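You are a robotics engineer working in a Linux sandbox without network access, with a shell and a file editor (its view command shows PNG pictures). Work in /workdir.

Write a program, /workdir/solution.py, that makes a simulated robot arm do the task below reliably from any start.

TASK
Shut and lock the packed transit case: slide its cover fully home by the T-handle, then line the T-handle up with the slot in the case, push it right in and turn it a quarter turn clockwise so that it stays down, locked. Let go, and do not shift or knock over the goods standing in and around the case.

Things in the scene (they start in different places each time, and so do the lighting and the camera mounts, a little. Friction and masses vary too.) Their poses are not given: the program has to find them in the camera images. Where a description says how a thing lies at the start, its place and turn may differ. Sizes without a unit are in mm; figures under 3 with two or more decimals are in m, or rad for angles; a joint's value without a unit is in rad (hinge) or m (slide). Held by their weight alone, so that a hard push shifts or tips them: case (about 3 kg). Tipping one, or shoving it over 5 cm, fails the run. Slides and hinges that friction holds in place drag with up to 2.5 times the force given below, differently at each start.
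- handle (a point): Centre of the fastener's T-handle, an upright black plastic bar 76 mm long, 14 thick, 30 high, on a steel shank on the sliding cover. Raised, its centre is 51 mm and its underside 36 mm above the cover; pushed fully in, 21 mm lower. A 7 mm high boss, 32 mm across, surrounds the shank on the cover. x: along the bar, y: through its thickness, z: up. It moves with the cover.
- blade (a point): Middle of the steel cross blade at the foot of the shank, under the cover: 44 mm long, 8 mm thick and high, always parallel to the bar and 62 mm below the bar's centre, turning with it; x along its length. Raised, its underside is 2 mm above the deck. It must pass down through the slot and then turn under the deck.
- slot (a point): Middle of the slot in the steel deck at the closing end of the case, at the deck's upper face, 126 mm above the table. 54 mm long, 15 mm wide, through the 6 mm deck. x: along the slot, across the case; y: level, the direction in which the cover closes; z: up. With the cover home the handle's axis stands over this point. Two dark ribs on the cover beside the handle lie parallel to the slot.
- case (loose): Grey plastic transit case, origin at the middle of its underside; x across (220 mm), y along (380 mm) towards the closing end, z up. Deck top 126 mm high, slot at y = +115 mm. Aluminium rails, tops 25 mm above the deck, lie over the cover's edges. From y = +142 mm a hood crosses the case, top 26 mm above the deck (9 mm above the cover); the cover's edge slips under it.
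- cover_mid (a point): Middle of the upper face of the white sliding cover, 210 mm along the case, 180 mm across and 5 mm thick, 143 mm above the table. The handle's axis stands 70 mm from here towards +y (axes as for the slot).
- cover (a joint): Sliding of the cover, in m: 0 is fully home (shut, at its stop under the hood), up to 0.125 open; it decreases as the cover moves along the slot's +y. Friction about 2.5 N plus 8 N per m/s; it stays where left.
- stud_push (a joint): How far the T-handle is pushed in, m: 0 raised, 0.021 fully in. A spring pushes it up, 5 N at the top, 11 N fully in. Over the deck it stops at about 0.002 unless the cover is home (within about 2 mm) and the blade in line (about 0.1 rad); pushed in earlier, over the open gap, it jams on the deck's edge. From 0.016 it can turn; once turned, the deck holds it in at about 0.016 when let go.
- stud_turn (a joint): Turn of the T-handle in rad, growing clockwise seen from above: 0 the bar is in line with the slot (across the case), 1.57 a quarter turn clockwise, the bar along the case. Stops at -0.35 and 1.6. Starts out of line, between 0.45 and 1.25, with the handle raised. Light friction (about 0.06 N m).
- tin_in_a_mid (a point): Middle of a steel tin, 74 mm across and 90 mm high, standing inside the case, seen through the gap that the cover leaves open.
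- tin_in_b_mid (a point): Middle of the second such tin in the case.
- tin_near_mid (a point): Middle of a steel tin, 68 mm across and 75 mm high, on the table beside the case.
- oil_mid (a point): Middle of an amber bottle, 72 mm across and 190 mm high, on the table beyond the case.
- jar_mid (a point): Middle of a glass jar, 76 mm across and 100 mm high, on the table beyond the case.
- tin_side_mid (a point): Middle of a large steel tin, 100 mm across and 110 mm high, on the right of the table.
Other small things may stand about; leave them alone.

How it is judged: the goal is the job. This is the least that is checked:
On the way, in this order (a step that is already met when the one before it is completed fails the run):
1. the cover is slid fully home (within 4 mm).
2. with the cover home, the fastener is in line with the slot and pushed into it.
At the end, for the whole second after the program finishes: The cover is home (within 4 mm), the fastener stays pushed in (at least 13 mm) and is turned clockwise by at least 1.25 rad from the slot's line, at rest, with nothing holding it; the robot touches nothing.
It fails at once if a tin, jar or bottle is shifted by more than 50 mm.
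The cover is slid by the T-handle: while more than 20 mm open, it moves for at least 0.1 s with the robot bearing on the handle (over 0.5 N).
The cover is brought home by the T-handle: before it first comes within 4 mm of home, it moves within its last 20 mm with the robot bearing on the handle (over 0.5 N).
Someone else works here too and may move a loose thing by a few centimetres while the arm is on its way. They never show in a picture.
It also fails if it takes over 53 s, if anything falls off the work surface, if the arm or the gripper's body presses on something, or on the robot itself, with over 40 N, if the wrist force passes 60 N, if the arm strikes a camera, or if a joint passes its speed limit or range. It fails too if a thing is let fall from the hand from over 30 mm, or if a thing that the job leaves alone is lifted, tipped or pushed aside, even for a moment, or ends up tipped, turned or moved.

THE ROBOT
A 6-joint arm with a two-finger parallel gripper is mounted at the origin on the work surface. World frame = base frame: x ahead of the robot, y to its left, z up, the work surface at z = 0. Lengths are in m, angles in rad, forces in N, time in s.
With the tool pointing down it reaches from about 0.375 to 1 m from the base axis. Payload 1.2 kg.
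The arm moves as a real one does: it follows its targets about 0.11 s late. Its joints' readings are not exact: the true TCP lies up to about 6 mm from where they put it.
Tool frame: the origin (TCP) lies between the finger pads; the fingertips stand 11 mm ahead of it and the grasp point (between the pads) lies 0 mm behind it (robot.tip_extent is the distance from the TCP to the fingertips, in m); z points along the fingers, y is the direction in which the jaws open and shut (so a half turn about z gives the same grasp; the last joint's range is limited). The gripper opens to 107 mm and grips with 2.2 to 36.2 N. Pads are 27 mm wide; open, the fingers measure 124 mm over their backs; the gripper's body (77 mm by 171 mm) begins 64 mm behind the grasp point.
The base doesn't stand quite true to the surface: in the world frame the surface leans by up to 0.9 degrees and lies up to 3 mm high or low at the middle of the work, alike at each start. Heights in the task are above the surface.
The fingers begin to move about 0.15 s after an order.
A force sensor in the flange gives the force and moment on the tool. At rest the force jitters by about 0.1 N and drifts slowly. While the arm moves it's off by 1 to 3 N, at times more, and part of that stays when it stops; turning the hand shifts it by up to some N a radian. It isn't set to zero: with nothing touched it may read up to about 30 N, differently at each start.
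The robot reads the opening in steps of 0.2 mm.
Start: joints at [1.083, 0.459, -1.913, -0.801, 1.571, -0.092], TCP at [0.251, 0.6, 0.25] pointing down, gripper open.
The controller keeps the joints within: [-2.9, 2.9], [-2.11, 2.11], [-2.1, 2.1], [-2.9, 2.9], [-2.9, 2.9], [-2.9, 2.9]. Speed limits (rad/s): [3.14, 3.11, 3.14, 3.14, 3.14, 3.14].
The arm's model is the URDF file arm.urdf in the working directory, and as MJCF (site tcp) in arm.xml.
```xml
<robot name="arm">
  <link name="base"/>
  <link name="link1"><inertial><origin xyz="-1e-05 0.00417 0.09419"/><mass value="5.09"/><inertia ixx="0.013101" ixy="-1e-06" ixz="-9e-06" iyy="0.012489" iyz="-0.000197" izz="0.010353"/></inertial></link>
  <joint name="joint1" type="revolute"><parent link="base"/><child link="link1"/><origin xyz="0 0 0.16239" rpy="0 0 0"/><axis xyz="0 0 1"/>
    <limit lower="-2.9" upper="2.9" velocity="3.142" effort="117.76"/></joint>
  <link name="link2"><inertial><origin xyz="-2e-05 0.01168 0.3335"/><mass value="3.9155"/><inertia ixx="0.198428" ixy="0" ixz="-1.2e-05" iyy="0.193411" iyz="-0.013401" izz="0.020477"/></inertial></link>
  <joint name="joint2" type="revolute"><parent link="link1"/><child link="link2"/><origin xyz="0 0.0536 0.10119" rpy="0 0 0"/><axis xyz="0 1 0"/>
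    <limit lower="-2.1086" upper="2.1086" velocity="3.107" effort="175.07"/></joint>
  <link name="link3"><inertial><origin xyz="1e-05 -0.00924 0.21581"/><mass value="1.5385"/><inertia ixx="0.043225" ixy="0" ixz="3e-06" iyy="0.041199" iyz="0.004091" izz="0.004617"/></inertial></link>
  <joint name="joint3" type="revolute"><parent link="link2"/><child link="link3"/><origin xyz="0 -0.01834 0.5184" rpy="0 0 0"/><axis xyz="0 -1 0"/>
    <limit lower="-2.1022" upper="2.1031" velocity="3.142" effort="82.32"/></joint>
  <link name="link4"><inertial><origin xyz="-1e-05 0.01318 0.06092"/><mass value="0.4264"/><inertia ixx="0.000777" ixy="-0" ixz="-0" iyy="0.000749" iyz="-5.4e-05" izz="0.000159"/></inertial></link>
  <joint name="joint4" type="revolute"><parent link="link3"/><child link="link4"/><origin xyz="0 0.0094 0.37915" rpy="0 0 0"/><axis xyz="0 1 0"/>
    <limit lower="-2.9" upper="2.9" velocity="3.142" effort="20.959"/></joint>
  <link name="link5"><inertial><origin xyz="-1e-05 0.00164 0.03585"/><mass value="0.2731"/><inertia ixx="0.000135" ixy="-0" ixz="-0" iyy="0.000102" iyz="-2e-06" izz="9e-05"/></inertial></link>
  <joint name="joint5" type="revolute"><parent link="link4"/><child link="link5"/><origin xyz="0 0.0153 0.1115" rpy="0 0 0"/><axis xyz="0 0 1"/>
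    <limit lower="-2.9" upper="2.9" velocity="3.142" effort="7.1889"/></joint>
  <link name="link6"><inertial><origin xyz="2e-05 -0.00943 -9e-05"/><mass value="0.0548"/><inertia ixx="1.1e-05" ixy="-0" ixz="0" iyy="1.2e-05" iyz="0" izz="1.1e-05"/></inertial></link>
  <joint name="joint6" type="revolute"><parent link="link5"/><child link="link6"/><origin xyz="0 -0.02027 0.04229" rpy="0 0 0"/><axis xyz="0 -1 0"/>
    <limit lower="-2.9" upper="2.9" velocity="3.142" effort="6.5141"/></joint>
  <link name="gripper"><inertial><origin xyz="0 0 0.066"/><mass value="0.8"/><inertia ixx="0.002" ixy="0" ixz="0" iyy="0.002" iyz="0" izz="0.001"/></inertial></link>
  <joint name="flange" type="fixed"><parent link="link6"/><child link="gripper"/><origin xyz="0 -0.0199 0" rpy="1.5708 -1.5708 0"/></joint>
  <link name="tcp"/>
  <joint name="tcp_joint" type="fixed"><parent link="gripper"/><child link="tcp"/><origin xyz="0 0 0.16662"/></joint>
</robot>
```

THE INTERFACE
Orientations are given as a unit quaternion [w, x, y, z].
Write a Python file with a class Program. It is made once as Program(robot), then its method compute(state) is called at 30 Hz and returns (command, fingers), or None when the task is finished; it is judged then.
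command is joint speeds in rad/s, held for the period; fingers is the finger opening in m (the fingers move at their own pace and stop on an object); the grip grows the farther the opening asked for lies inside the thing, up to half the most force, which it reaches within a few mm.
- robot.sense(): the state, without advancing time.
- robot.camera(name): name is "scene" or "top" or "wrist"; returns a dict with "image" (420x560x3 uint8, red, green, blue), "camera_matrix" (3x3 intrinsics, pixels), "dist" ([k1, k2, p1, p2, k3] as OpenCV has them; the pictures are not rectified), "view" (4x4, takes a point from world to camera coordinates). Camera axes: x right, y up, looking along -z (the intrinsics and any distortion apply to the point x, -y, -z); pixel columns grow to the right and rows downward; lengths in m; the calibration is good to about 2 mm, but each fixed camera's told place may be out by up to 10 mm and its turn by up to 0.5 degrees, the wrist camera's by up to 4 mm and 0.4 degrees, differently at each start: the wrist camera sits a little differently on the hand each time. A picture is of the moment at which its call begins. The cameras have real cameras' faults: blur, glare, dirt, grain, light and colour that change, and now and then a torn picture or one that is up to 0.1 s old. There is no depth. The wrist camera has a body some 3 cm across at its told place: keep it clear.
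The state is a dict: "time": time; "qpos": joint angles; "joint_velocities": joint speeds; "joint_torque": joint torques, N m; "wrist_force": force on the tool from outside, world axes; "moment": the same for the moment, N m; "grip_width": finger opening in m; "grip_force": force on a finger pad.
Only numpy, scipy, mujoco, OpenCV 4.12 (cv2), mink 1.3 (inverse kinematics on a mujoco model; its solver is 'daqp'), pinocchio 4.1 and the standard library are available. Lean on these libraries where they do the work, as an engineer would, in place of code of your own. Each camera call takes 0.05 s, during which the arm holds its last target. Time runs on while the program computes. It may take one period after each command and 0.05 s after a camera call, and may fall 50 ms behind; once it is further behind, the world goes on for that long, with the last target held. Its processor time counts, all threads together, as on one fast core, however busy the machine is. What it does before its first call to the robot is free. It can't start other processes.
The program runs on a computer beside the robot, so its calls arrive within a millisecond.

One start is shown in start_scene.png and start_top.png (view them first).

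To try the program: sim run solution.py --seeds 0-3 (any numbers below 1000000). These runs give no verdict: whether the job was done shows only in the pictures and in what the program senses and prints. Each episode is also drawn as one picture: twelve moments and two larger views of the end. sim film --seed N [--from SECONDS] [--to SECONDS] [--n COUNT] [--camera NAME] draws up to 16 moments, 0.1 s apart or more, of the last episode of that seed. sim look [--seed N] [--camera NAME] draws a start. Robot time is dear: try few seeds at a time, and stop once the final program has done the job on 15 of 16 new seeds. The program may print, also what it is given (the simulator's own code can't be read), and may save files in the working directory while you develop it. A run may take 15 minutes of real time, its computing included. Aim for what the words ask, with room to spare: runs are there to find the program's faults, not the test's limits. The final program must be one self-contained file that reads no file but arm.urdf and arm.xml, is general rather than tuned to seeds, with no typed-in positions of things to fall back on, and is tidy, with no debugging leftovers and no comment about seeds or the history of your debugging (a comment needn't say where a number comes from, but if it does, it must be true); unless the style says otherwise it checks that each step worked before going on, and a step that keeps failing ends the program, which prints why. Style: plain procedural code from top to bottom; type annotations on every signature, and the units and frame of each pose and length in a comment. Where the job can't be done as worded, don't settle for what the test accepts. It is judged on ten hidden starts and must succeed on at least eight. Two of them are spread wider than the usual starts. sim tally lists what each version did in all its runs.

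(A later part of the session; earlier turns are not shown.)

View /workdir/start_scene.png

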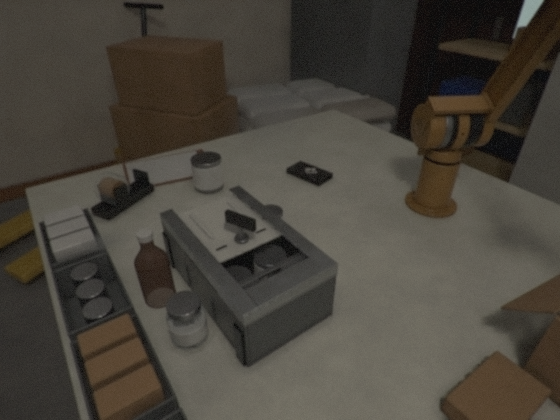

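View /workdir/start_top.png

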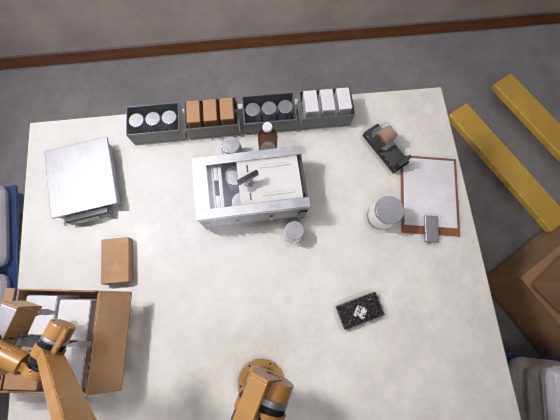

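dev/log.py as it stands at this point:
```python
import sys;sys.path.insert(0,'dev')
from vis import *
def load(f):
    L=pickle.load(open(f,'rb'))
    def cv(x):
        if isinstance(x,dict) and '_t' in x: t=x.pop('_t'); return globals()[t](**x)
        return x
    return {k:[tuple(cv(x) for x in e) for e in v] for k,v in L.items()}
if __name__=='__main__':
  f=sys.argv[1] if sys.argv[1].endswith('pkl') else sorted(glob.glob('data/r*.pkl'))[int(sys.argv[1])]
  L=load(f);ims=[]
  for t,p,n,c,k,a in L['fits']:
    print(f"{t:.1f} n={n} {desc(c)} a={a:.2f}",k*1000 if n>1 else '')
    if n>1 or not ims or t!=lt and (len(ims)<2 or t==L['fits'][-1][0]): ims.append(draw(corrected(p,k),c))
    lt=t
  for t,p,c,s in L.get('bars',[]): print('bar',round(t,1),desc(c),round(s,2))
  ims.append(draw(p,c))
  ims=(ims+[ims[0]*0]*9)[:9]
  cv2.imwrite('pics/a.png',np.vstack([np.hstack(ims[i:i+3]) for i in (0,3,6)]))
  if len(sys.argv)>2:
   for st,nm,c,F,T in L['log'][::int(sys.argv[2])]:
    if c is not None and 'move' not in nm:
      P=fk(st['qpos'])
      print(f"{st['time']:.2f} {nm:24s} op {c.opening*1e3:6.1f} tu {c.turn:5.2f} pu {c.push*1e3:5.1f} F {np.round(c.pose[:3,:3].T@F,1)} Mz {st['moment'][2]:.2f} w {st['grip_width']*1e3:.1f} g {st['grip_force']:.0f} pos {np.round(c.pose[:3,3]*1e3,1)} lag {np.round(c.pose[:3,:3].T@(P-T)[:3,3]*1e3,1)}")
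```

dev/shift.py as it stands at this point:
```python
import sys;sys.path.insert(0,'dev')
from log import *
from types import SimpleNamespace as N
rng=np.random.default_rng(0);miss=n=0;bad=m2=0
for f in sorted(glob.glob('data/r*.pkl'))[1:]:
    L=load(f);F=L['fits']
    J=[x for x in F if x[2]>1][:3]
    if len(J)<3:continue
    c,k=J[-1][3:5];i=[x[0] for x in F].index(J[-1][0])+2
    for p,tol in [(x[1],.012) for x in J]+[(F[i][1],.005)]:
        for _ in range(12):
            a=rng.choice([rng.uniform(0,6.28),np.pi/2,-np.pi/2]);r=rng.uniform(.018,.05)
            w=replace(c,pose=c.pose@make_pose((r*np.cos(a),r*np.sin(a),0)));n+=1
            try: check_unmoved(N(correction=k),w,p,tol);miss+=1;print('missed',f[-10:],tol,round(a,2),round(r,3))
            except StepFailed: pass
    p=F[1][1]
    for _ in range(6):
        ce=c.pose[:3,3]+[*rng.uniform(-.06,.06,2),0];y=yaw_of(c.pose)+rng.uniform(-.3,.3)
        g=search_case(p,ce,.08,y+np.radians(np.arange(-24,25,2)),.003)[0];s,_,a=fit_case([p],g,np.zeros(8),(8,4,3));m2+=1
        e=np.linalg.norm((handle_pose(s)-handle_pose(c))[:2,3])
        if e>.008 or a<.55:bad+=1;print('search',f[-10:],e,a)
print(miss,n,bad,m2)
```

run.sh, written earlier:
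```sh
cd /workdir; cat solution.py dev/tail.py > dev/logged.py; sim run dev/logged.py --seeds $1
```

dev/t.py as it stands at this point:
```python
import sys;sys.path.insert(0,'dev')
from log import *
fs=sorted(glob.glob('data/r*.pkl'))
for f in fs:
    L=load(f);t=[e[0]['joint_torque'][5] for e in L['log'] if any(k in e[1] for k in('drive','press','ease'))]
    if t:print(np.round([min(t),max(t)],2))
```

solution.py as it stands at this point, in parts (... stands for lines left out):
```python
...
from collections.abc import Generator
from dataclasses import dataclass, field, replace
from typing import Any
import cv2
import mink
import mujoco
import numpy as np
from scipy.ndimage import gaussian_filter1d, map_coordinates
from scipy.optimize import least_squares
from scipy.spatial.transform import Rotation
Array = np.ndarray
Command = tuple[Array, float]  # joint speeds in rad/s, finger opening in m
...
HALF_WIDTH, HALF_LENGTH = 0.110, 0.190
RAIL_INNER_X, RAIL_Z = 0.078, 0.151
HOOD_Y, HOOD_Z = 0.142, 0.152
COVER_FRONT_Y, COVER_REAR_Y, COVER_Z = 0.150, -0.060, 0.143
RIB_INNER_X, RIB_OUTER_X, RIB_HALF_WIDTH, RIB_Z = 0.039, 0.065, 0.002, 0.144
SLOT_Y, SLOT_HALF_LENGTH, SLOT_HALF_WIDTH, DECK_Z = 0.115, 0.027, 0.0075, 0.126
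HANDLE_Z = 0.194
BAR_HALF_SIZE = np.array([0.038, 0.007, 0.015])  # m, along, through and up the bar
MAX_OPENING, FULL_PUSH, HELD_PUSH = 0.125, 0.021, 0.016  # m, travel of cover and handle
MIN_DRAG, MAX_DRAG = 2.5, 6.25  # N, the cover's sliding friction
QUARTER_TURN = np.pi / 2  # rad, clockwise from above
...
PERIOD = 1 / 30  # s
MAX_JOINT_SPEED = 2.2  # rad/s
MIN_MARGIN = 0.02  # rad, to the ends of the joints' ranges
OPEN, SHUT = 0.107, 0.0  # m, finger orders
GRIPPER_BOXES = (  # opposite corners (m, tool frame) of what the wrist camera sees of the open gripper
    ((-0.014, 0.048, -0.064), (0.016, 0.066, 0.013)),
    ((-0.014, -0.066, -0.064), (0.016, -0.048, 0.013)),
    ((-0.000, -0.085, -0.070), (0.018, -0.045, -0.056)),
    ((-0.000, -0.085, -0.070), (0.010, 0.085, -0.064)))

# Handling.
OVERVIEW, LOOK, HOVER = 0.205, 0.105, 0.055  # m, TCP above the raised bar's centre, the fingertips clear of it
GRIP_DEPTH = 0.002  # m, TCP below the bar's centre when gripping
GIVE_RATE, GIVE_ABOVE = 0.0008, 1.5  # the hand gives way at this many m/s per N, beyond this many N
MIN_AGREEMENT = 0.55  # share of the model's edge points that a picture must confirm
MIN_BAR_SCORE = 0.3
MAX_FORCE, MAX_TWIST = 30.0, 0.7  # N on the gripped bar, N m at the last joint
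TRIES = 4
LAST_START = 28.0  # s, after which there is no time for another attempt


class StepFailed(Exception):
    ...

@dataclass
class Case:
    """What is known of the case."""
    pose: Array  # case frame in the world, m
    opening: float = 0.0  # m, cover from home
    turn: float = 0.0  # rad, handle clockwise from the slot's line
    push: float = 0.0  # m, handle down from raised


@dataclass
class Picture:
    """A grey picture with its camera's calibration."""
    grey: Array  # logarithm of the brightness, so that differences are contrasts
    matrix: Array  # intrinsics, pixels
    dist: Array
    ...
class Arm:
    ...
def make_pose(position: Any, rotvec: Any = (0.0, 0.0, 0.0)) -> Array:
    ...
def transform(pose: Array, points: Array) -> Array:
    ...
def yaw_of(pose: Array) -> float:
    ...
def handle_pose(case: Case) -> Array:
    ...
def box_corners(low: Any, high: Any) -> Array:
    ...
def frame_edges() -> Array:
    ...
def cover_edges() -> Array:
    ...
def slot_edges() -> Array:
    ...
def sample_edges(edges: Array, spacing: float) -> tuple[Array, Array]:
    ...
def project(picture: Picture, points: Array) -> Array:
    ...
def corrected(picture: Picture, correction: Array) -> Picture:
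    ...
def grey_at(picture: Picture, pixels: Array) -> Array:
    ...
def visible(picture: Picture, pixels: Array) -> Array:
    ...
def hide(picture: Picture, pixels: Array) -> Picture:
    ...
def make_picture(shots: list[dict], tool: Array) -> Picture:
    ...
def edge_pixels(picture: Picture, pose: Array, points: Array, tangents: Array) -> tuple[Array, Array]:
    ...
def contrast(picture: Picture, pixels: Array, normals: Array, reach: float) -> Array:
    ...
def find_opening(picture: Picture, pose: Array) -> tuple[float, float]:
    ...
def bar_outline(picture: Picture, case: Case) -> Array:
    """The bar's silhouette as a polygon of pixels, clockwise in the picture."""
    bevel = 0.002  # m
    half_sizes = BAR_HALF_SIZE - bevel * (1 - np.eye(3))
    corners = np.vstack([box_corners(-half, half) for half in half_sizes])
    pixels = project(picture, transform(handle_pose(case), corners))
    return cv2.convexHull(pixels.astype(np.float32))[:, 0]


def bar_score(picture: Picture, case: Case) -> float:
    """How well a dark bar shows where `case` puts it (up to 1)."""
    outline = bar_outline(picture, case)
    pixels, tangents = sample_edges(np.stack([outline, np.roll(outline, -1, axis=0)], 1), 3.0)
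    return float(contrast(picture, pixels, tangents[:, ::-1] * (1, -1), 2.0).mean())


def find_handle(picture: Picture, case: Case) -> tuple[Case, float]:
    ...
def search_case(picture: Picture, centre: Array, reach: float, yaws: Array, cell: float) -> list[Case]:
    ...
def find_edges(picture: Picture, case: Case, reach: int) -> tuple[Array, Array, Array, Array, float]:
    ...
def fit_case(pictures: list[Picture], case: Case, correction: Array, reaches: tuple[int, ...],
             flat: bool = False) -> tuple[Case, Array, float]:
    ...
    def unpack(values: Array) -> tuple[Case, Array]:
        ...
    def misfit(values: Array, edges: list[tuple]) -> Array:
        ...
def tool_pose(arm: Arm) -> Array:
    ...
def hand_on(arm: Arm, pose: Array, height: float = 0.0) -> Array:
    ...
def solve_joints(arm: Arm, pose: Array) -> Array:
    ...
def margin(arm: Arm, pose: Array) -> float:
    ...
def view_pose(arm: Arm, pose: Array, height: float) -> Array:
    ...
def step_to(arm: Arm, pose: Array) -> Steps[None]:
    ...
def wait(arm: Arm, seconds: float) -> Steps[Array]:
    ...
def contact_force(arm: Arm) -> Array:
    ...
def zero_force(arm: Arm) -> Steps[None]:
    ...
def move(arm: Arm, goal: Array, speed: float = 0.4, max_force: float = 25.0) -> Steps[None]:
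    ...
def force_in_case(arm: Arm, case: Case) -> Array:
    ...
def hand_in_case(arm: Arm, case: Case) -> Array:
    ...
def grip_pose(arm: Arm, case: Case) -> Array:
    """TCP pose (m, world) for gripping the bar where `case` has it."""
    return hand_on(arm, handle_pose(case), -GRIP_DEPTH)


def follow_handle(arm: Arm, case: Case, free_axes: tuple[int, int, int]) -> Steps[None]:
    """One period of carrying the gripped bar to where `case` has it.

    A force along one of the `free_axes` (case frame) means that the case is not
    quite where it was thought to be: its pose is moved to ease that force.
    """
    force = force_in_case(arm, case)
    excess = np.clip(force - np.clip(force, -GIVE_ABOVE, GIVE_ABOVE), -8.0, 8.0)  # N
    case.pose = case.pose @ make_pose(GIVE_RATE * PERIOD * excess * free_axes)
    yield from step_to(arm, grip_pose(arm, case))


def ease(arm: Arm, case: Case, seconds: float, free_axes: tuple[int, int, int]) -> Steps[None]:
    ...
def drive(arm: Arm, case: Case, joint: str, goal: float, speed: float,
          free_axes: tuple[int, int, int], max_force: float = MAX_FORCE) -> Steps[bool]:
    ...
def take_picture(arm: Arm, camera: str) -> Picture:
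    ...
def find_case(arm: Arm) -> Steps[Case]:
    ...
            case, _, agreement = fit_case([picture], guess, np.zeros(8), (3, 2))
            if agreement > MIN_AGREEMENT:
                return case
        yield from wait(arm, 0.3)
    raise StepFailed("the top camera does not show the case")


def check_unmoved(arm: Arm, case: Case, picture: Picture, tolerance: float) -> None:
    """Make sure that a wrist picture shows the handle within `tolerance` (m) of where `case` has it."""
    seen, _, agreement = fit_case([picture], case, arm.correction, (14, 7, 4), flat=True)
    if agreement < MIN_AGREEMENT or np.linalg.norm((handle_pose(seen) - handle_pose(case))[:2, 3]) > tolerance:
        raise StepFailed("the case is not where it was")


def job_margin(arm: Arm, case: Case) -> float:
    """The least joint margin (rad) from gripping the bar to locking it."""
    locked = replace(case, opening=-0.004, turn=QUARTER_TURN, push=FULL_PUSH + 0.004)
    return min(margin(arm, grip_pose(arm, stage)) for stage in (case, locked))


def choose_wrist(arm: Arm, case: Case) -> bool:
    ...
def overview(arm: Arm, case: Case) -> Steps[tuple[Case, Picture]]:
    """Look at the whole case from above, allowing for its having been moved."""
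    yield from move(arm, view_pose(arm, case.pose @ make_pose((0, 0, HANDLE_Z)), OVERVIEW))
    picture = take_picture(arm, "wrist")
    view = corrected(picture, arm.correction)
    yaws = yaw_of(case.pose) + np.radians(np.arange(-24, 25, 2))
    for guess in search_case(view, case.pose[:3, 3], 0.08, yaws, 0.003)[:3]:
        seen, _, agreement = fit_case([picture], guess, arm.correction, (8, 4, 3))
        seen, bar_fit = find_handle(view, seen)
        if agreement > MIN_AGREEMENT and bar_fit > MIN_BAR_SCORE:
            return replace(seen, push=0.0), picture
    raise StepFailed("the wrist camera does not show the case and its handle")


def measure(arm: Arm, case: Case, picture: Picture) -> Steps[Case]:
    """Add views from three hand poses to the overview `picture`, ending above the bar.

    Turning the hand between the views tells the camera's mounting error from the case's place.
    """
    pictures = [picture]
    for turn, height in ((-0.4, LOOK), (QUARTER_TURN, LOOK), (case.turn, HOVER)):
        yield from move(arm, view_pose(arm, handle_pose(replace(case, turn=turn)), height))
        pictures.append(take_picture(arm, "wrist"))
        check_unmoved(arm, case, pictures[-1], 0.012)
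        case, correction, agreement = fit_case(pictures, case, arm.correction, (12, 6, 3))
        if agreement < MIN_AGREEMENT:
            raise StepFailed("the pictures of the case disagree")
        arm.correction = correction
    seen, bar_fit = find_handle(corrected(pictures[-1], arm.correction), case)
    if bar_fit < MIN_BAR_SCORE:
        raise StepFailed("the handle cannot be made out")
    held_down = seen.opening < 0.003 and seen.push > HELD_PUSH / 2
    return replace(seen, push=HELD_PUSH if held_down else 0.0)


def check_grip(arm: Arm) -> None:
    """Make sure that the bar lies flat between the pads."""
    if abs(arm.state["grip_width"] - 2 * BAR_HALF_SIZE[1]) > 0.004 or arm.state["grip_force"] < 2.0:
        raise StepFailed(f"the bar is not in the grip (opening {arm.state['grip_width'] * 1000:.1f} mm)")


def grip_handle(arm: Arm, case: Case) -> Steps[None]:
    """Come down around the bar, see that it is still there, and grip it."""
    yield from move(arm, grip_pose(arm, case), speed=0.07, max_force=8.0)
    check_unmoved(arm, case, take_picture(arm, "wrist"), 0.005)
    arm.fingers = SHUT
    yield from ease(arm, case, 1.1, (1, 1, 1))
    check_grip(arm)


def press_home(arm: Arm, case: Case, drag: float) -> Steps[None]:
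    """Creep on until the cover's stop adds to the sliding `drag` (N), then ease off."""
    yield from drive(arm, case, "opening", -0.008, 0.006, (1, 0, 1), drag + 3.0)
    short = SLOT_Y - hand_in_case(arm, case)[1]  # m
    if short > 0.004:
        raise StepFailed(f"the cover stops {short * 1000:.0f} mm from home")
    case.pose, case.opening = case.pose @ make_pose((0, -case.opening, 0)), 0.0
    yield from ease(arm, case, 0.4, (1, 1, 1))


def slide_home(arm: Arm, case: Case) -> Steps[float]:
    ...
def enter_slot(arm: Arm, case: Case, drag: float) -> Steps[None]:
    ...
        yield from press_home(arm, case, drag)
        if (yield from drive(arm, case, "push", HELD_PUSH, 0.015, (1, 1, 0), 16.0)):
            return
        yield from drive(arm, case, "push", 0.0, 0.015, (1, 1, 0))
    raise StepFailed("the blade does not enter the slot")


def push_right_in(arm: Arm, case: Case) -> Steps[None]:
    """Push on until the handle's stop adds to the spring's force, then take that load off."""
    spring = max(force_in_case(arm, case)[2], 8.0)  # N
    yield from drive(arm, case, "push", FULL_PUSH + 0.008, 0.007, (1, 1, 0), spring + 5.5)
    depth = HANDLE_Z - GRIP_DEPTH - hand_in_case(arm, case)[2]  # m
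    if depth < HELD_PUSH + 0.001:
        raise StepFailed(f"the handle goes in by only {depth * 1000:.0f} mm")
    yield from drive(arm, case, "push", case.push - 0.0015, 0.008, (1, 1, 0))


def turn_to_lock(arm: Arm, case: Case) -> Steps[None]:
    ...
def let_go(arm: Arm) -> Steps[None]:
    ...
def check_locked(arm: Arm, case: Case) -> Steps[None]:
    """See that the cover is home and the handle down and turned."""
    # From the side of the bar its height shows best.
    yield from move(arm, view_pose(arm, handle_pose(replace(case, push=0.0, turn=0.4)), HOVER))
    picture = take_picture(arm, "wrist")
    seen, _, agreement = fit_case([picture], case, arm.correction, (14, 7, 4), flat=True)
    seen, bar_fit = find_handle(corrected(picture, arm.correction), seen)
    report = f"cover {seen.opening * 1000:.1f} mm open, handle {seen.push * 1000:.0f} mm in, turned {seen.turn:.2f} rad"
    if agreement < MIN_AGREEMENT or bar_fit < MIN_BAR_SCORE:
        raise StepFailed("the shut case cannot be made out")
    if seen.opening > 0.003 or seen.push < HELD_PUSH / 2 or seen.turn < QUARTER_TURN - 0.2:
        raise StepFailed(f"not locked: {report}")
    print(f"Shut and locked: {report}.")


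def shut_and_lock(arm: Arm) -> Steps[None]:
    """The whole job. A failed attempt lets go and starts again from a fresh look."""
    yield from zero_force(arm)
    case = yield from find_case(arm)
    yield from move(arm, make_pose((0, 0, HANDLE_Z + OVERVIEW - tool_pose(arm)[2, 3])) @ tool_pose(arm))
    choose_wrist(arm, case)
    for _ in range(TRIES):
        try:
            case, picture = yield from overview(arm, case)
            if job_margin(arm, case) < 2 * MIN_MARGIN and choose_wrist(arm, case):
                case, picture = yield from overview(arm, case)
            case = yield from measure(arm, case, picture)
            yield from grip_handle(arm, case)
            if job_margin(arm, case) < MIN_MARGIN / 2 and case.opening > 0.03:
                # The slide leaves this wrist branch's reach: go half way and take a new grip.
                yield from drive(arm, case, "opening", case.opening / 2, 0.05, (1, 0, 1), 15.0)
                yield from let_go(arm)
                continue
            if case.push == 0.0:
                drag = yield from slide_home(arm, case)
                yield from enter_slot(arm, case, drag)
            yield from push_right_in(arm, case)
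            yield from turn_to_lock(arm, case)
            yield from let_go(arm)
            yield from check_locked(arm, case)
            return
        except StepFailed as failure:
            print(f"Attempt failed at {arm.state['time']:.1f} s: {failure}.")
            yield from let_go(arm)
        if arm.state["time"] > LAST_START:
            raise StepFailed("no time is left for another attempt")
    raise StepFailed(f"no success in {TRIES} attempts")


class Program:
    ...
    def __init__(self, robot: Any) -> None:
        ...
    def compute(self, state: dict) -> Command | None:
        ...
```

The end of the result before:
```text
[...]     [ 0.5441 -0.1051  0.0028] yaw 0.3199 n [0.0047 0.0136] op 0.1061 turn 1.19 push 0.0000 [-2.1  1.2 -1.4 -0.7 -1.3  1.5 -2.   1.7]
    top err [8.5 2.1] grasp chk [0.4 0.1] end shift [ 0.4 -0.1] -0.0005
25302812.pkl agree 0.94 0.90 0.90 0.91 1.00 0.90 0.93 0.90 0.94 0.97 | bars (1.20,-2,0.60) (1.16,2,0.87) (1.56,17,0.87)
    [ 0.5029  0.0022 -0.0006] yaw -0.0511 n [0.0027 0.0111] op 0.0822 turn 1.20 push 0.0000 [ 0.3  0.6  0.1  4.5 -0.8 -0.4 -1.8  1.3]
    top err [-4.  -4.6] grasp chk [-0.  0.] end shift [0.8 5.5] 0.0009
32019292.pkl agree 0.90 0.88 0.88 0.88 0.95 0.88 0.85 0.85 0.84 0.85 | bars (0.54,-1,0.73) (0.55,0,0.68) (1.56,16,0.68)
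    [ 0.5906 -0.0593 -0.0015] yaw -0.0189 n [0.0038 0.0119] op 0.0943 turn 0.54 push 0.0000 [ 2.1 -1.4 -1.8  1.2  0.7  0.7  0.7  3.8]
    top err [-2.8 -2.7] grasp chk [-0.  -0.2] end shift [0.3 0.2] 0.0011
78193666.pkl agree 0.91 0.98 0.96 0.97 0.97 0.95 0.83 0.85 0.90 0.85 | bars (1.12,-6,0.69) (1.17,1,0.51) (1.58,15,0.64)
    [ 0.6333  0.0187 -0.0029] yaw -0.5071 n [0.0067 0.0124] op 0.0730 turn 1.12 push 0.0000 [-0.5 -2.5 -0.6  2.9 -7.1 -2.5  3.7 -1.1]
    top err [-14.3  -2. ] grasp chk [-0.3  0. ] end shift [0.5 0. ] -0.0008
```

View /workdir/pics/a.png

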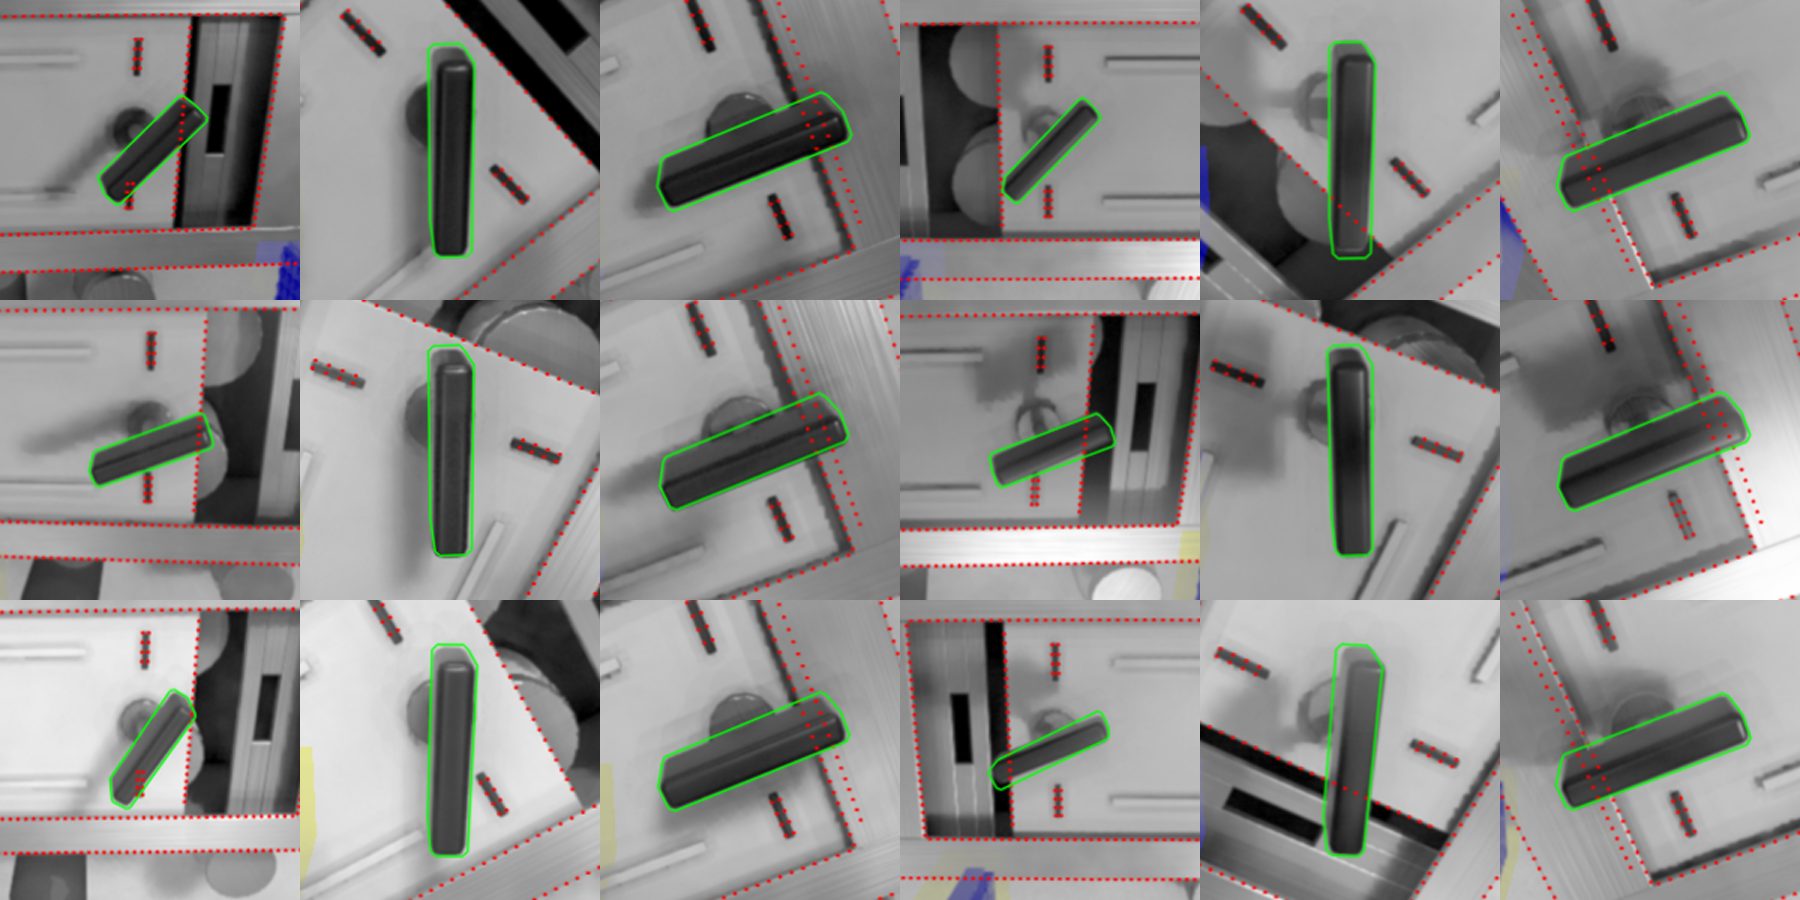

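```bash
cd /workdir; cat > dev/t.py <<'E'
import sys;sys.path.insert(0,'dev')
from log import *
L=load(glob.glob('data/r*'+sys.argv[1]+'.pkl')[0]);c0=[x for x in L['fits'] if x[2]>1][-1][3]
for st,nm,c,F,T in L['log'][::2]:
    if 'press' in nm or 'slide' in nm: print(f"{st['time']:.1f} {nm:26s}",np.round(c0.pose[:3,:3].T@F,1),np.round((transform(np.linalg.inv(c0.pose),fk(st['qpos'])[:3,3])[1]-SLOT_Y)*1e3,2),np.round((transform(np.linalg.inv(c0.pose),T[:3,3])[1]-SLOT_Y)*1e3,2))
E
python dev/t.py 25302812
```

```text
11.8 slide_home/drive           [-0.6 -0.8 -0.2] -82.33 -81.55
11.9 slide_home/drive           [-0.9 -0.7 -0.1] -82.33 -80.0
12.0 slide_home/drive           [-0.1 -3.3 -0.3] -82.21 -77.55
12.0 slide_home/drive           [-1.1 -7.1 -2.7] -81.7 -74.33
12.1 slide_home/drive           [-1.2 -7.  -3.9] -79.55 -71.0
12.2 slide_home/drive           [-1.5 -6.9 -2.6] -76.56 -67.66
12.2 slide_home/drive           [-1.2 -6.7 -2.2] -73.25 -64.33
12.3 slide_home/drive           [-1.4 -6.9 -1.8] -69.88 -61.0
12.4 slide_home/drive           [-1.7 -6.7 -1.5] -66.51 -57.66
12.4 slide_home/drive           [-1.8 -7.  -1.5] -63.17 -54.33
12.5 slide_home/drive           [-1.8 -6.9 -1.3] -59.84 -51.0
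12.6 slide_home/drive           [-1.2 -6.8 -1.6] -56.5 -47.66
12.6 slide_home/drive           [-0.8 -6.4 -1.6] -53.17 -44.33
12.7 slide_home/drive           [-1.2 -6.8 -1.1] -49.85 -41.0
12.8 slide_home/drive           [-1.  -6.6 -1.4] -46.52 -37.66
12.8 slide_home/drive           [-0.9 -6.8 -1.3] -43.19 -34.33
12.9 slide_home/drive           [-0.9 -6.6 -0.9] -39.86 -31.0
13.0 slide_home/drive           [-1.  -6.6 -1. ] -36.53 -27.66
13.0 slide_home/drive           [-0.9 -6.7 -1.1] -33.2 -24.33
13.1 slide_home/drive           [-0.8 -7.  -1. ] -29.88 -21.0
13.2 slide_home/drive           [-0.6 -6.8 -0.7] -26.55 -17.66
13.2 slide_home/drive           [-0.8 -6.7 -1.3] -23.21 -14.33
13.3 slide_home/drive           [-0.1 -7.  -0.9] -19.88 -11.0
13.4 slide_home/drive           [-0.4 -7.3 -0.9] -16.55 -8.26
13.4 slide_home/drive           [-0.1 -7.2 -0.8] -13.3 -6.51
13.5 slide_home/drive           [-0.1 -6.4 -0.3] -10.55 -6.0
13.6 slide_home/drive           [ 0.2 -6.5 -0.3] -8.71 -5.87
13.6 slide_home/drive           [-0.1 -6.6 -0.3] -7.95 -5.56
13.7 slide_home/drive           [-0.1 -6.5 -0.8] -7.71 -5.07
13.8 slide_home/drive           [-0.2 -6.8 -0.7] -7.47 -4.42
13.8 slide_home/drive           [-0.2 -6.7 -0.8] -7.06 -3.78
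13.9 slide_home/drive           [-0.4 -6.7 -1.1] -6.48 -3.3
14.0 slide_home/drive           [-0.  -6.7 -1. ] -5.87 -3.03
14.0 slide_home/press_home      [ 0.  -6.5 -1. ] -5.38 -2.97
14.1 slide_home/press_home      [ 0.1 -6.5 -1. ] -5.09 -2.84
14.2 slide_home/press_home      [-0.  -6.9 -0.8] -4.96 -2.6
14.2 slide_home/press_home      [-0.1 -6.8 -1.1] -4.83 -2.25
14.3 slide_home/press_home      [-0.2 -6.8 -1. ] -4.61 -1.85
14.4 slide_home/press_home      [-0.3 -6.7 -1.3] -4.29 -1.45
14.4 slide_home/press_home      [-0.3 -6.9 -1. ] -3.91 -1.05
14.5 slide_home/press_home      [-0.2 -6.9 -1. ] -3.5 -0.65
14.6 slide_home/press_home      [-0.1 -6.8 -1. ] -3.1 -0.25
14.6 slide_home/press_home      [-0.3 -6.8 -1.1] -2.7 0.15
14.7 slide_home/press_home      [-0.2 -6.7 -1.1] -2.3 0.55
14.8 slide_home/press_home      [-0.1 -6.8 -1. ] -1.9 0.95
14.8 slide_home/press_home      [-0.2 -6.9 -1.1] -1.5 1.35
14.9 slide_home/press_home      [ 0.  -6.7 -0.7] -1.1 1.75
15.0 slide_home/press_home      [-0.1 -7.  -0.9] -0.7 2.15
15.0 slide_home/press_home      [-0.2 -6.8 -0.9] -0.3 2.55
15.1 slide_home/press_home      [-0.  -6.7 -0.8] 0.1 2.95
15.2 slide_home/press_home      [ 0.  -7.9 -1.1] 0.4 3.35
15.2 slide_home/press_home      [-0.1 -9.1 -1.1] 0.47 3.75
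15.3 slide_home/press_home      [ -0.2 -10.1  -0.9] 0.53 3.32
15.4 slide_home/press_home      [ 0.1 -8.3 -0.5] 0.83 2.94
15.4 slide_home/press_home      [-0.  -8.4 -0.8] 0.86 2.58
15.5 slide_home/press_home      [ 0.  -8.1 -0.7] 0.85 2.22
15.6 slide_home/press_home      [-0.5 -7.5 -0.4] 0.81 1.89
15.6 slide_home/press_home      [-0.5 -6.8 -0.2] 0.76 1.6
17.3 enter_slot/press_home      [ 0.5 -1.7  1.9] 0.37 -0.1
17.4 enter_slot/press_home      [ 0.2 -1.8  1.6] 0.36 0.03
17.4 enter_slot/press_home      [ 0.2 -2.   1.5] 0.36 0.27
17.5 enter_slot/press_home      [ 0.3 -1.8  1.2] 0.36 0.62
17.6 enter_slot/press_home      [ 0.4 -1.7  1.2] 0.36 1.02
17.6 enter_slot/press_home      [ 0.4 -2.3  1.4] 0.38 1.42
17.7 enter_slot/press_home      [ 1.2 -3.2  1.1] 0.45 1.82
17.8 enter_slot/press_home      [ 0.8 -4.8  0.1] 0.53 2.22
17.8 enter_slot/press_home      [ 0.5 -6.5 -1.4] 0.62 2.62
17.9 enter_slot/press_home      [ 0.6 -7.4 -1.3] 0.69 3.02
18.0 enter_slot/press_home      [ 0.4 -8.5 -1.2] 0.75 3.42
18.0 enter_slot/press_home      [ 0.2 -9.5 -1.1] 0.82 3.82
18.1 enter_slot/press_home      [ 0.  -8.2 -1.1] 1.25 4.22
18.2 enter_slot/press_home      [-0.1 -8.2 -1. ] 1.7 4.62
18.2 enter_slot/press_home      [-0.3 -8.4 -0.9] 2.11 5.02
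18.3 enter_slot/press_home      [-0.2 -8.5 -0.8] 2.51 5.42
18.4 enter_slot/press_home      [-0.3 -8.6 -0.8] 2.92 5.82
18.4 enter_slot/press_home      [-0.4 -8.5 -0.7] 3.31 6.22
18.5 enter_slot/press_home      [-0.1 -8.6 -0.9] 3.71 6.62
18.6 enter_slot/press_home      [-0.3 -8.5 -1. ] 4.12 7.02
18.6 enter_slot/press_home      [-0.4 -8.6 -0.9] 4.51 7.41
18.7 enter_slot/press_home      [-0.5 -8.5 -0.9] 4.91 7.69
18.8 enter_slot/press_home      [-0.2 -8.4 -1. ] 5.29 7.86
18.8 enter_slot/press_home      [ 0.1 -8.4 -0.7] 5.58 7.69
18.9 enter_slot/press_home      [-0.1 -8.2 -0.8] 5.75 7.33
19.0 enter_slot/press_home      [-0.1 -8.6 -0.8] 5.76 6.96
19.0 enter_slot/press_home      [-0.2 -8.2 -0.8] 5.76 6.6
19.1 enter_slot/press_home      [-0.1 -8.  -0.8] 5.72 6.25
19.2 enter_slot/press_home      [-0.4 -6.7 -0.4] 5.66 5.96
```

```bash
cd /workdir; python - <<'E'
s=open('solution.py').read()
def rep(a,b):
    global s
    assert s.count(a)==1,a
    s=s.replace(a,b)
def between(a,b,new):
    global s
    i=s.index(a);j=s.index(b,i);s=s[:i]+new+s[j:]
rep('''handle down from raised
''','''handle down from raised
    give: Array = field(default_factory=lambda: np.zeros(3))  # m, case frame: how far the hand has given way
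''')
rep('''MIN_AGREEMENT =''','''PRELOAD = np.array([0.0, 0.0, 1.5])  # N on the tool, case axes: it rests on the handle, short of compressing the spring
SLIDE_SPEED, CREEP_SPEED = 0.035, 0.005  # m/s; the case itself slips under little more than the cover's drag
MIN_AGREEMENT =''')
rep('''    return hand_on(arm, handle_pose(case), -GRIP_DEPTH)''','''    return make_pose(case.pose[:3, :3] @ case.give) @ hand_on(arm, handle_pose(case), -GRIP_DEPTH)''')
between('''    """One period of carrying''','''    yield from step_to(arm, grip''','''    """One period of carrying the gripped bar to where `case` has it, giving way along the `free_axes` (case frame)."""
    force = force_in_case(arm, case) - PRELOAD
    excess = np.clip(force - np.clip(force, -GIVE_ABOVE, GIVE_ABOVE), -8.0, 8.0)  # N
    case.give = case.give + GIVE_RATE * PERIOD * excess * free_axes
''')
between('def check_unmoved','def job_margin','''def see_handle(arm: Arm, case: Case, picture: Picture, tolerance: float) -> Case:
    """The case as one wrist picture shows it, its handle having to be within `tolerance` (m) of where `case` has it."""
    seen, _, agreement = fit_case([picture], case, arm.correction, (14, 7, 4), flat=True)
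    shift = np.linalg.norm((handle_pose(seen) - handle_pose(case))[:2, 3])  # m
    seen, bar_fit = find_handle(corrected(picture, arm.correction), seen)
    if agreement < MIN_AGREEMENT or bar_fit < MIN_BAR_SCORE or shift > tolerance:
        raise StepFailed("the case is not seen where it was")
    return seen


''')
rep("check_unmoved(arm, case, pictures[-1], 0.012)","see_handle(arm, case, pictures[-1], 0.012)")
rep("check_unmoved(arm, case, take","see_handle(arm, case, take")
between('def press_home','def push_right_in','''def press_home(arm: Arm, case: Case, drag: float, overtravel: float) -> Steps[None]:
    """Creep on until the cover's stop adds to the sliding `drag` (N), then ease off.

    So as not to shove the case, the hand goes at most `overtravel` (m) past the home that the camera saw.
    """
    while -force_in_case(arm, case)[1] < drag + 2.0 and hand_in_case(arm, case)[1] < SLOT_Y + overtravel:
        case.opening -= CREEP_SPEED * PERIOD
        if case.opening < -0.015:
            raise StepFailed("the hand does not follow its target")
        yield from follow_handle(arm, case, (1, 0, 1))
    case.give, case.opening = case.give - (0, case.opening, 0), 0.0
    yield from ease(arm, case, 0.4, (1, 1, 1))
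    short = SLOT_Y - hand_in_case(arm, case)[1]  # m
    if short > 0.003:
        raise StepFailed(f"the cover stops {short * 1000:.0f} mm from home")


def slide_home(arm: Arm, case: Case) -> Steps[float]:
    """Slide the cover to its stop. Returns its drag, N."""
    drag = MAX_DRAG
    if case.opening > 0.008:
        for goal, speed in ((0.005, SLIDE_SPEED), (0.002, 2 * CREEP_SPEED)):
            if not (yield from drive(arm, case, "opening", goal, speed, (1, 0, 1), 15.0)):
                raise StepFailed(f"the cover sticks {case.opening * 1000:.0f} mm from home")
        drag = max(-force_in_case(arm, case)[1], MIN_DRAG)
    yield from press_home(arm, case, drag, 0.0015)
    check_grip(arm)
    return drag


def enter_slot(arm: Arm, case: Case, drag: float) -> Steps[None]:
    """Line the bar up with the slot and push the blade into it. `drag` is the cover's, N."""
    stop = hand_in_case(arm, case)[1]  # m, case frame
    for turn, overtravel in ((0.0, 0.0015), (0.06, 0.005), (-0.06, 0.005)):
        yield from drive(arm, case, "turn", turn, 0.8, (1, 1, 1))
        if turn != 0.0 or hand_in_case(arm, case)[1] < stop - 0.001:
            yield from press_home(arm, case, drag, overtravel)
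        if (yield from drive(arm, case, "push", HELD_PUSH, 0.015, (1, 1, 0), 16.0)):
            return
        yield from drive(arm, case, "push", 0.0, 0.015, (1, 1, 0))
    raise StepFailed("the blade does not enter the slot")


''')
between('    picture = take_picture(arm, "wrist")\n    seen, _, agreement = fit_case([picture], case, arm.correction, (14','    report =','''    seen = see_handle(arm, case, take_picture(arm, "wrist"), 0.012)
''')
rep('''    if agreement < MIN_AGREEMENT or bar_fit < MIN_BAR_SCORE:
        raise StepFailed("the shut case cannot be made out")
''','')
rep("case.opening / 2, 0.05,","case.opening / 2, SLIDE_SPEED,")
open('solution.py','w').write(s)
E
cat > dev/shift.py <<'E'
import sys;sys.path.insert(0,'dev')
from log import *
from types import SimpleNamespace as N
rng=np.random.default_rng(0);miss=n=0
for f in sorted(glob.glob('data/r*.pkl'))[1:]:
    L=load(f);F=L['fits']
    J=[x for x in F if x[2]>1][:3]
    if len(J)<3 or len(F)<10:continue
    c,k=J[-1][3:5];i=[x[0] for x in F].index(J[-1][0])+2;tr=[];wr=[]
    for x in (F[i-6],F[i-4],F[i-2],F[i],F[-1]):
        tr.append(find_handle(corrected(x[1],x[4]),x[3])[1])
    for p,tol in [(x[1],.012) for x in J]+[(F[i][1],.005)]:
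        for _ in range(10):
            a=rng.choice([rng.uniform(0,6.28),np.pi/2,-np.pi/2]);r=rng.uniform(.018,.05)
            w=replace(c,pose=c.pose@make_pose((r*np.cos(a),r*np.sin(a),0)));n+=1
            try: s=see_handle(N(correction=k),w,p,tol);miss+=1;print('missed',f[-10:],tol,round(a,2),round(r,3),round(s.turn-c.turn,2),round(bar_score(corrected(p,k),s),2))
            except StepFailed: pass
    print(np.round(tr,2))
print(miss,n)
E
python dev/shift.py
```

```text
[0.83 0.53 0.42 0.47 0.63]
[0.91 0.31 0.55 0.44 0.79]
[0.81 0.7  0.8  0.7  0.7 ]
[0.44 0.85 0.75 0.45 0.7 ]
missed 238172.pkl 0.005 1.57 0.038 -0.8 0.32
missed 238172.pkl 0.005 1.57 0.037 -0.8 0.32
missed 238172.pkl 0.005 1.57 0.035 -0.8 0.32
[0.72 0.68 0.76 0.41 0.74]
[0.58 0.77 0.74 0.46 0.69]
missed 091782.pkl 0.012 1.57 0.042 -0.77 0.44
missed 091782.pkl 0.012 1.57 0.044 -0.77 0.44
[0.62 0.75 0.51 0.35 0.46]
missed 414018.pkl 0.012 1.57 0.049 -0.78 0.42
[0.62 0.74 0.5  0.28 0.68]
[0.88 0.54 0.7  0.47 0.79]
[0.44 0.9  0.52 0.26 0.65]
missed 302812.pkl 0.005 1.57 0.048 -1.21 0.45
[0.56 0.89 0.86 0.4  0.87]
[0.49 0.76 0.67 0.4  0.68]
[0.84 0.73 0.53 0.43 0.64]
7 520
```

```bash
cd /workdir; python - <<'E'
s=open('solution.py').read()
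def rep(a,b):
    global s
    assert s.count(a)==1,a
    s=s.replace(a,b)
rep('''    return float(contrast(picture, pixels, tangents[:, ::-1] * (1, -1), 2.0).mean())''','''    scale = picture.matrix[0, 0] / np.linalg.norm(handle_pose(case)[:3, 3] - picture.camera[:3, 3])  # pixels per m
    return float(np.mean([contrast(picture, pixels, tangents[:, ::-1] * (1, -1), reach * scale)
                          for reach in (0.0015, 0.0025, 0.004)]))''')
rep("bevel = 0.002","bevel = 0.003")
rep('''bar_fit < MIN_BAR_SCORE or shift > tolerance:
        raise StepFailed("the case is not seen where it was")''','''bar_fit < MIN_BAR_SCORE or shift > tolerance or abs(seen.turn - case.turn) > 0.3:
        raise StepFailed("the case and its handle are not seen where they should be")''')
open('solution.py','w').write(s)
E
sed -i 's/tr.append(find_handle(corrected(x\[1\],x\[4\]),x\[3\])\[1\])/t0=time.process_time();h,sc=find_handle(corrected(x[1],x[4]),x[3]);tr.append(sc);wr.append((round(float(h.turn),2),round(h.push*1e3)))/; s/print(np.round(tr,2))/print(np.round(tr,2),wr,round(time.process_time()-t0,2))/' dev/shift.py; python dev/shift.py
```

```text
[0.88 0.54 0.46 0.46 0.76] [(1.03, 1), (0.91, 10), (1.13, -3), (1.05, 7), (1.56, 20)] 5.08
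[0.93 0.42 0.68 0.57 0.87] [(0.75, -1), (0.84, -8), (0.74, -8), (0.6, 8), (1.55, 15)] 4.79
[0.84 0.76 0.84 0.76 0.76] [(0.81, 1), (0.78, 0), (0.81, 1), (0.78, 0), (0.78, -1)] 4.93
[0.5  0.93 0.97 0.77 0.82] [(0.86, -3), (0.78, -3), (0.79, -2), (0.79, -3), (1.59, 15)] 4.86
[0.76 0.83 0.97 0.74 0.78] [(0.82, 0), (0.78, -3), (0.81, -1), (0.85, 0), (1.57, 13)] 4.51
[0.64 0.9  0.96 0.7  0.83] [(0.96, 0), (0.96, -3), (0.98, -3), (0.97, -2), (1.57, 13)] 5.32
[0.65 0.89 0.86 0.62 0.65] [(0.77, 0), (0.74, -3), (0.74, -3), (0.73, 2), (0.11, 3)] 5.78
[0.65 0.88 0.86 0.62 0.77] [(0.77, 0), (0.74, -4), (0.74, -3), (0.73, 2), (1.58, 17)] 5.94
[0.91 0.57 0.84 0.63 0.86] [(0.76, 2), (0.77, 0), (0.75, 8), (0.7, -2), (1.56, 14)] 5.17
[0.44 0.96 0.88 0.76 0.76] [(1.14, 0), (1.17, -4), (1.17, -1), (1.18, 3), (1.58, 20)] 6.0
[0.65 0.92 0.99 0.81 0.9 ] [(1.24, -2), (1.14, -1), (1.16, 2), (1.18, 4), (1.58, 16)] 4.39
[0.54 0.87 0.94 0.74 0.78] [(0.53, 0), (0.55, -3), (0.57, -2), (0.57, -1), (1.58, 15)] 4.1
[0.89 0.75 0.66 0.52 0.78] [(1.18, -2), (1.22, 0), (1.16, -3), (1.16, -5), (1.56, 12)] 4.04
0 520
```

```bash
cd /workdir; python - <<'E'
s=open('solution.py').read()
i=s.index('    pictures = [picture]\n');j=s.index('def check_grip')
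s=s[:i]+'''    pictures, sightings = [picture], []
    for turn, height in ((-0.4, LOOK), (QUARTER_TURN, LOOK), (case.turn, HOVER)):
        yield from move(arm, view_pose(arm, handle_pose(replace(case, turn=turn)), height))
        pictures.append(take_picture(arm, "wrist"))
        sightings.append(see_handle(arm, case, pictures[-1], 0.012))
        case, correction, agreement = fit_case(pictures, case, arm.correction, (12, 6, 3))
        if agreement < MIN_AGREEMENT:
            raise StepFailed("the pictures of the case disagree")
        arm.correction = correction
    held_down = case.opening < 0.003 and np.median([seen.push for seen in sightings]) > HELD_PUSH / 2
    turn = np.median([case.turn] + [seen.turn for seen in sightings])
    return replace(case, turn=float(turn), push=HELD_PUSH if held_down else 0.0)


'''+s[j:]
open('solution.py','w').write(s)
E
bash dev/run.sh 7; python dev/summ.py 1 v
# fault A: estimate displaced 3 cm just before the descent (as if the case was moved); fault B: slot angle wrong on first push
cat solution.py dev/tail.py > dev/fa.py; cat >> dev/fa.py <<'E'
_m=measure;_n=[0]
def measure(arm,case,p):
    c=yield from _m(arm,case,p);_n[0]+=1
    if _n[0]==1: c.pose=c.pose@make_pose((0.02,-0.022,0))
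    return c
_dr=drive;_k=[0]
def drive(arm,case,joint,goal,*a):
    if joint=='turn' and goal==0.0: goal=0.25
    return (yield from _dr(arm,case,joint,goal,*a))
E
sim run dev/fa.py --seeds 2; python dev/summ.py 1 v
# fault C: forced regrip half way with a change of wrist branch
cat solution.py dev/tail.py > dev/fb.py; cat >> dev/fb.py <<'E'
_jm=job_margin
def job_margin(arm,case):
    if case.opening>0.07: return -1.0 if arm.folded else -0.5
    return _jm(arm,case) if arm.folded else -1.0
_mg=margin
_cw=choose_wrist
def choose_wrist(arm,case):
    if case.opening>0.07: return False
    return _cw(arm,case)
E
sim run dev/fb.py --seeds 2; python dev/summ.py 1 v
```

```text
seed 7: ran (28.85 s, 1.17 s of it while the program computed)
  peaks (forces smoothed over 0.04 s; joint_speed as a share of its limit): {'wrist_N': 16.25, 'joint_speed': 0.7}
  printed:
    Shut and locked: cover 0.2 mm open, handle 15 mm in, turned 1.58 rad.
    /workdir/data/r1799224230433232890.pkl
seed 7 drawn, picture: /workdir/pics/film_24_7.png
1 run
33232890.pkl agree 0.94 0.90 0.90 0.91 1.00 0.90 0.92 0.90 0.95 0.97 | bars (1.24,-4,0.66) (1.24,-2,0.65) (1.14,-1,0.92) (1.15,3,0.99) (1.17,5,0.84) (1.58,15,0.90)
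    [ 0.5029  0.0023 -0.0007] yaw -0.0513 n [0.0025 0.0113] op 0.0822 turn 1.24 push 0.0000 [ 0.5  0.5  0.1  4.4 -1.2 -0.5 -1.3  1.5]
    top err [-4.  -4.7] grasp chk [-0.   0.1] end shift [0.5 0.1] 0.0005
       11.8 grip_handle/ease             peak [3.7 1.6 1. ] end [-1.3  0.1  0.5] hand [ -0.2 -82.2  -0.1] op 82.2 pu 0.0 w 13.9
       14.7 slide_home/drive             peak [2.7 7.4 3.8] end [-0.8 -6.9  0.5] hand [ 0.2 -4.7  0.1] op 2.0 pu 0.0 w 13.9
       16.3 slide_home/press_home        peak [1.4 9.4 1.9] end [-1.  -6.5  1.9] hand [0.2 0.6 0.1] op 0.0 pu 0.0 w 13.9
       19.3 enter_slot/drive             peak [1.1 6.3 9. ] end [-0.1 -1.   9. ] hand [ -0.2  -0.2 -13.7] op 0.0 pu 16.0 w 13.9
       20.9 push_right_in/drive          peak [ 1.1  0.9 16.5] end [ 1.1 -0.5 15.8] hand [ -0.2  -0.2 -21.1] op 0.0 pu 22.4 w 13.9
       23.0 turn_to_lock/drive           peak [ 2.5  2.  15.4] end [ 1.8  1.3 10.6] hand [  0.3   0.3 -21. ] op 0.0 pu 22.4 w 13.9
       23.2 turn_to_lock/ease            peak [ 1.8  1.7 11. ] end [ 1.8  1.5 10.9] hand [  0.3   0.3 -21. ] op 0.0 pu 22.4 w 13.9
       24.3 turn_to_lock/follow_handle   peak [ 2.   1.6 10.8] end [0.4 1.4 4.2] hand [  0.4   0.2 -15.8] op 0.0 pu 14.9 w 13.9
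seed 2: ran (36.96 s, 2.12 s of it while the program computed)
  peaks (forces smoothed over 0.04 s; joint_speed as a share of its limit): {'wrist_N': 17.8, 'joint_speed': 0.7}
  printed:
    Attempt failed at 10.7 s: the case and its handle are not seen where they should be.
    Shut and locked: cover 0.1 mm open, handle 19 mm in, turned 1.56 rad.
    /workdir/data/r1799224286462653802.pkl
seed 2 drawn, picture: /workdir/pics/film_25_2.png
1 run
62653802.pkl agree 0.96 0.97 0.93 0.98 0.88 0.88 0.97 0.88 0.28 0.95 0.98 0.94 0.94 0.92 0.97 0.92 0.94 0.95 | bars (1.03,2,0.81) (1.03,1,0.88) (0.90,9,0.53) (1.11,-3,0.47) (1.52,-8,0.30) (1.03,-1,0.80) (1.03,0,0.89) (0.90,9,0.54) (0.97,-7,0.56) (1.16,2,0.42) (1.56,19,0.74)
    [ 0.6379 -0.0889 -0.0003] yaw -0.0921 n [-0.0047  0.0143] op 0.0996 turn 1.03 push 0.0000 [-0.1 -2.7 -0.8  0.7 -5.5 -1.3  3.8 -2.5]
    top err [5.5 1.1] grasp chk [-0.1 -0.1] end shift [ 0.7 -0.2] 0.0013
       20.6 grip_handle/ease             peak [3.7 2.  4. ] end [-1.8 -2.   0.9] hand [  -0.2 -100.     0.1] op 99.6 pu 0.0 w 13.9
       24.0 slide_home/drive             peak [2.1 7.7 2.8] end [-0.5 -6.5  1.3] hand [ 0.1 -4.7  0.4] op 2.0 pu 0.0 w 13.9
       25.4 slide_home/press_home        peak [1.5 9.1 2.1] end [-1.5 -7.1  2.1] hand [ 0.2 -0.3  0.4] op 0.0 pu 0.0 w 13.9
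       27.8 enter_slot/drive             peak [ 6.3  6.6 14.9] end [1.1 0.1 8.1] hand [ -0.1  -0.6 -12.7] op 0.0 pu 16.0 w 13.9
       29.5 push_right_in/drive          peak [ 4.7  0.8 17.6] end [-0.7 -0.4 11.9] hand [ -0.1  -0.6 -20.8] op 0.0 pu 22.8 w 13.9
       31.3 turn_to_lock/drive           peak [ 0.9  1.3 12.1] end [-0.6 -1.3 12.1] hand [ -0.3  -0.8 -20.8] op 0.0 pu 22.8 w 13.9
       31.5 turn_to_lock/ease            peak [ 1.2  1.1 12.4] end [-0.4 -0.5 11.6] hand [ -0.4  -0.8 -20.8] op 0.0 pu 22.8 w 13.9
       32.5 turn_to_lock/follow_handle   peak [ 3.3  0.6 11.7] end [3.3 0.5 6.1] hand [ -0.5  -0.9 -15.6] op 0.0 pu 16.3 w 13.9
seed 2: ran (41.99 s, 1.68 s of it while the program computed)
  peaks (forces smoothed over 0.04 s; joint_speed as a share of its limit): {'wrist_N': 14.99, 'joint_speed': 0.7}
  printed:
    Shut and locked: cover -0.1 mm open, handle 17 mm in, turned 1.57 rad.
    /workdir/data/r1799224349276182296.pkl
seed 2 drawn, picture: /workdir/pics/film_26_2.png
1 run
76182296.pkl agree 0.96 0.97 0.93 0.97 0.86 0.86 0.97 0.86 0.94 0.97 0.84 0.93 0.84 0.92 0.82 0.86 0.82 0.76 0.96 | bars (1.03,2,0.81) (1.03,1,0.88) (0.91,10,0.53) (1.11,-3,0.46) (1.13,3,0.44) (1.01,0,0.84) (1.03,0,0.81) (1.07,-1,0.77) (1.02,0,0.92) (1.03,0,0.85) (1.02,3,0.79) (1.57,17,0.73)
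    [ 0.6357 -0.0868 -0.0004] yaw -0.0912 n [0.0099 0.0088] op 0.0519 turn 1.03 push 0.0000 [-0.7 -1.6 -1.2  3.  -3.5 -0.8 -1.1  1.9]
    top err [ 7.7 -1. ] grasp chk [0.  0.1] end shift [ 0.  -0.2] -0.0016
       11.4 grip_handle/ease             peak [3.6 1.  4.1] end [-1.4 -1.   1.1] hand [  -0.8 -100.9   -0. ] op 99.6 pu 0.0 w 13.9
       13.0 drive/follow_handle          peak [2.  7.4 1.8] end [-1.  -6.6  0.6] hand [ -0.6 -55.1  -0.1] op 49.8 pu 0.0 w 13.9
       26.0 grip_handle/ease             peak [4.4 2.4 1.8] end [-2.3 -2.4  0.6] hand [ -0.3 -52.1   0. ] op 51.9 pu 0.0 w 13.9
       28.1 slide_home/drive             peak [2.1 7.1 2.2] end [-1.  -6.1  0.2] hand [-0.3 -4.6  0. ] op 2.0 pu 0.0 w 13.9
       29.5 slide_home/press_home        peak [1.9 8.6 0.7] end [-1.9 -6.7  0.5] hand [-0.2  0.2  0. ] op 0.0 pu 0.0 w 13.9
       32.2 enter_slot/drive             peak [1.9 6.2 8.7] end [1.4 0.8 8.7] hand [ -0.2  -0.1 -13.5] op 0.0 pu 16.0 w 13.9
       33.9 push_right_in/drive          peak [ 1.8  1.2 15.3] end [ 1.8  0.7 14.5] hand [ -0.2  -0.1 -21.1] op 0.0 pu 23.1 w 13.9
       36.1 turn_to_lock/drive           peak [ 2.2  1.1 14.5] end [-0.1  0.7 10.7] hand [ -0.2  -0.2 -21.1] op 0.0 pu 23.1 w 13.9
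       36.3 turn_to_lock/ease            peak [ 0.5  0.4 10.9] end [ 0.3  0.  10.9] hand [ -0.2  -0.2 -21.1] op 0.0 pu 23.1 w 13.9
       37.6 turn_to_lock/follow_handle   peak [ 1.6  1.1 11.1] end [1.3 0.8 4.2] hand [ -0.2  -0.2 -15.9] op 0.0 pu 14.2 w 13.9
```

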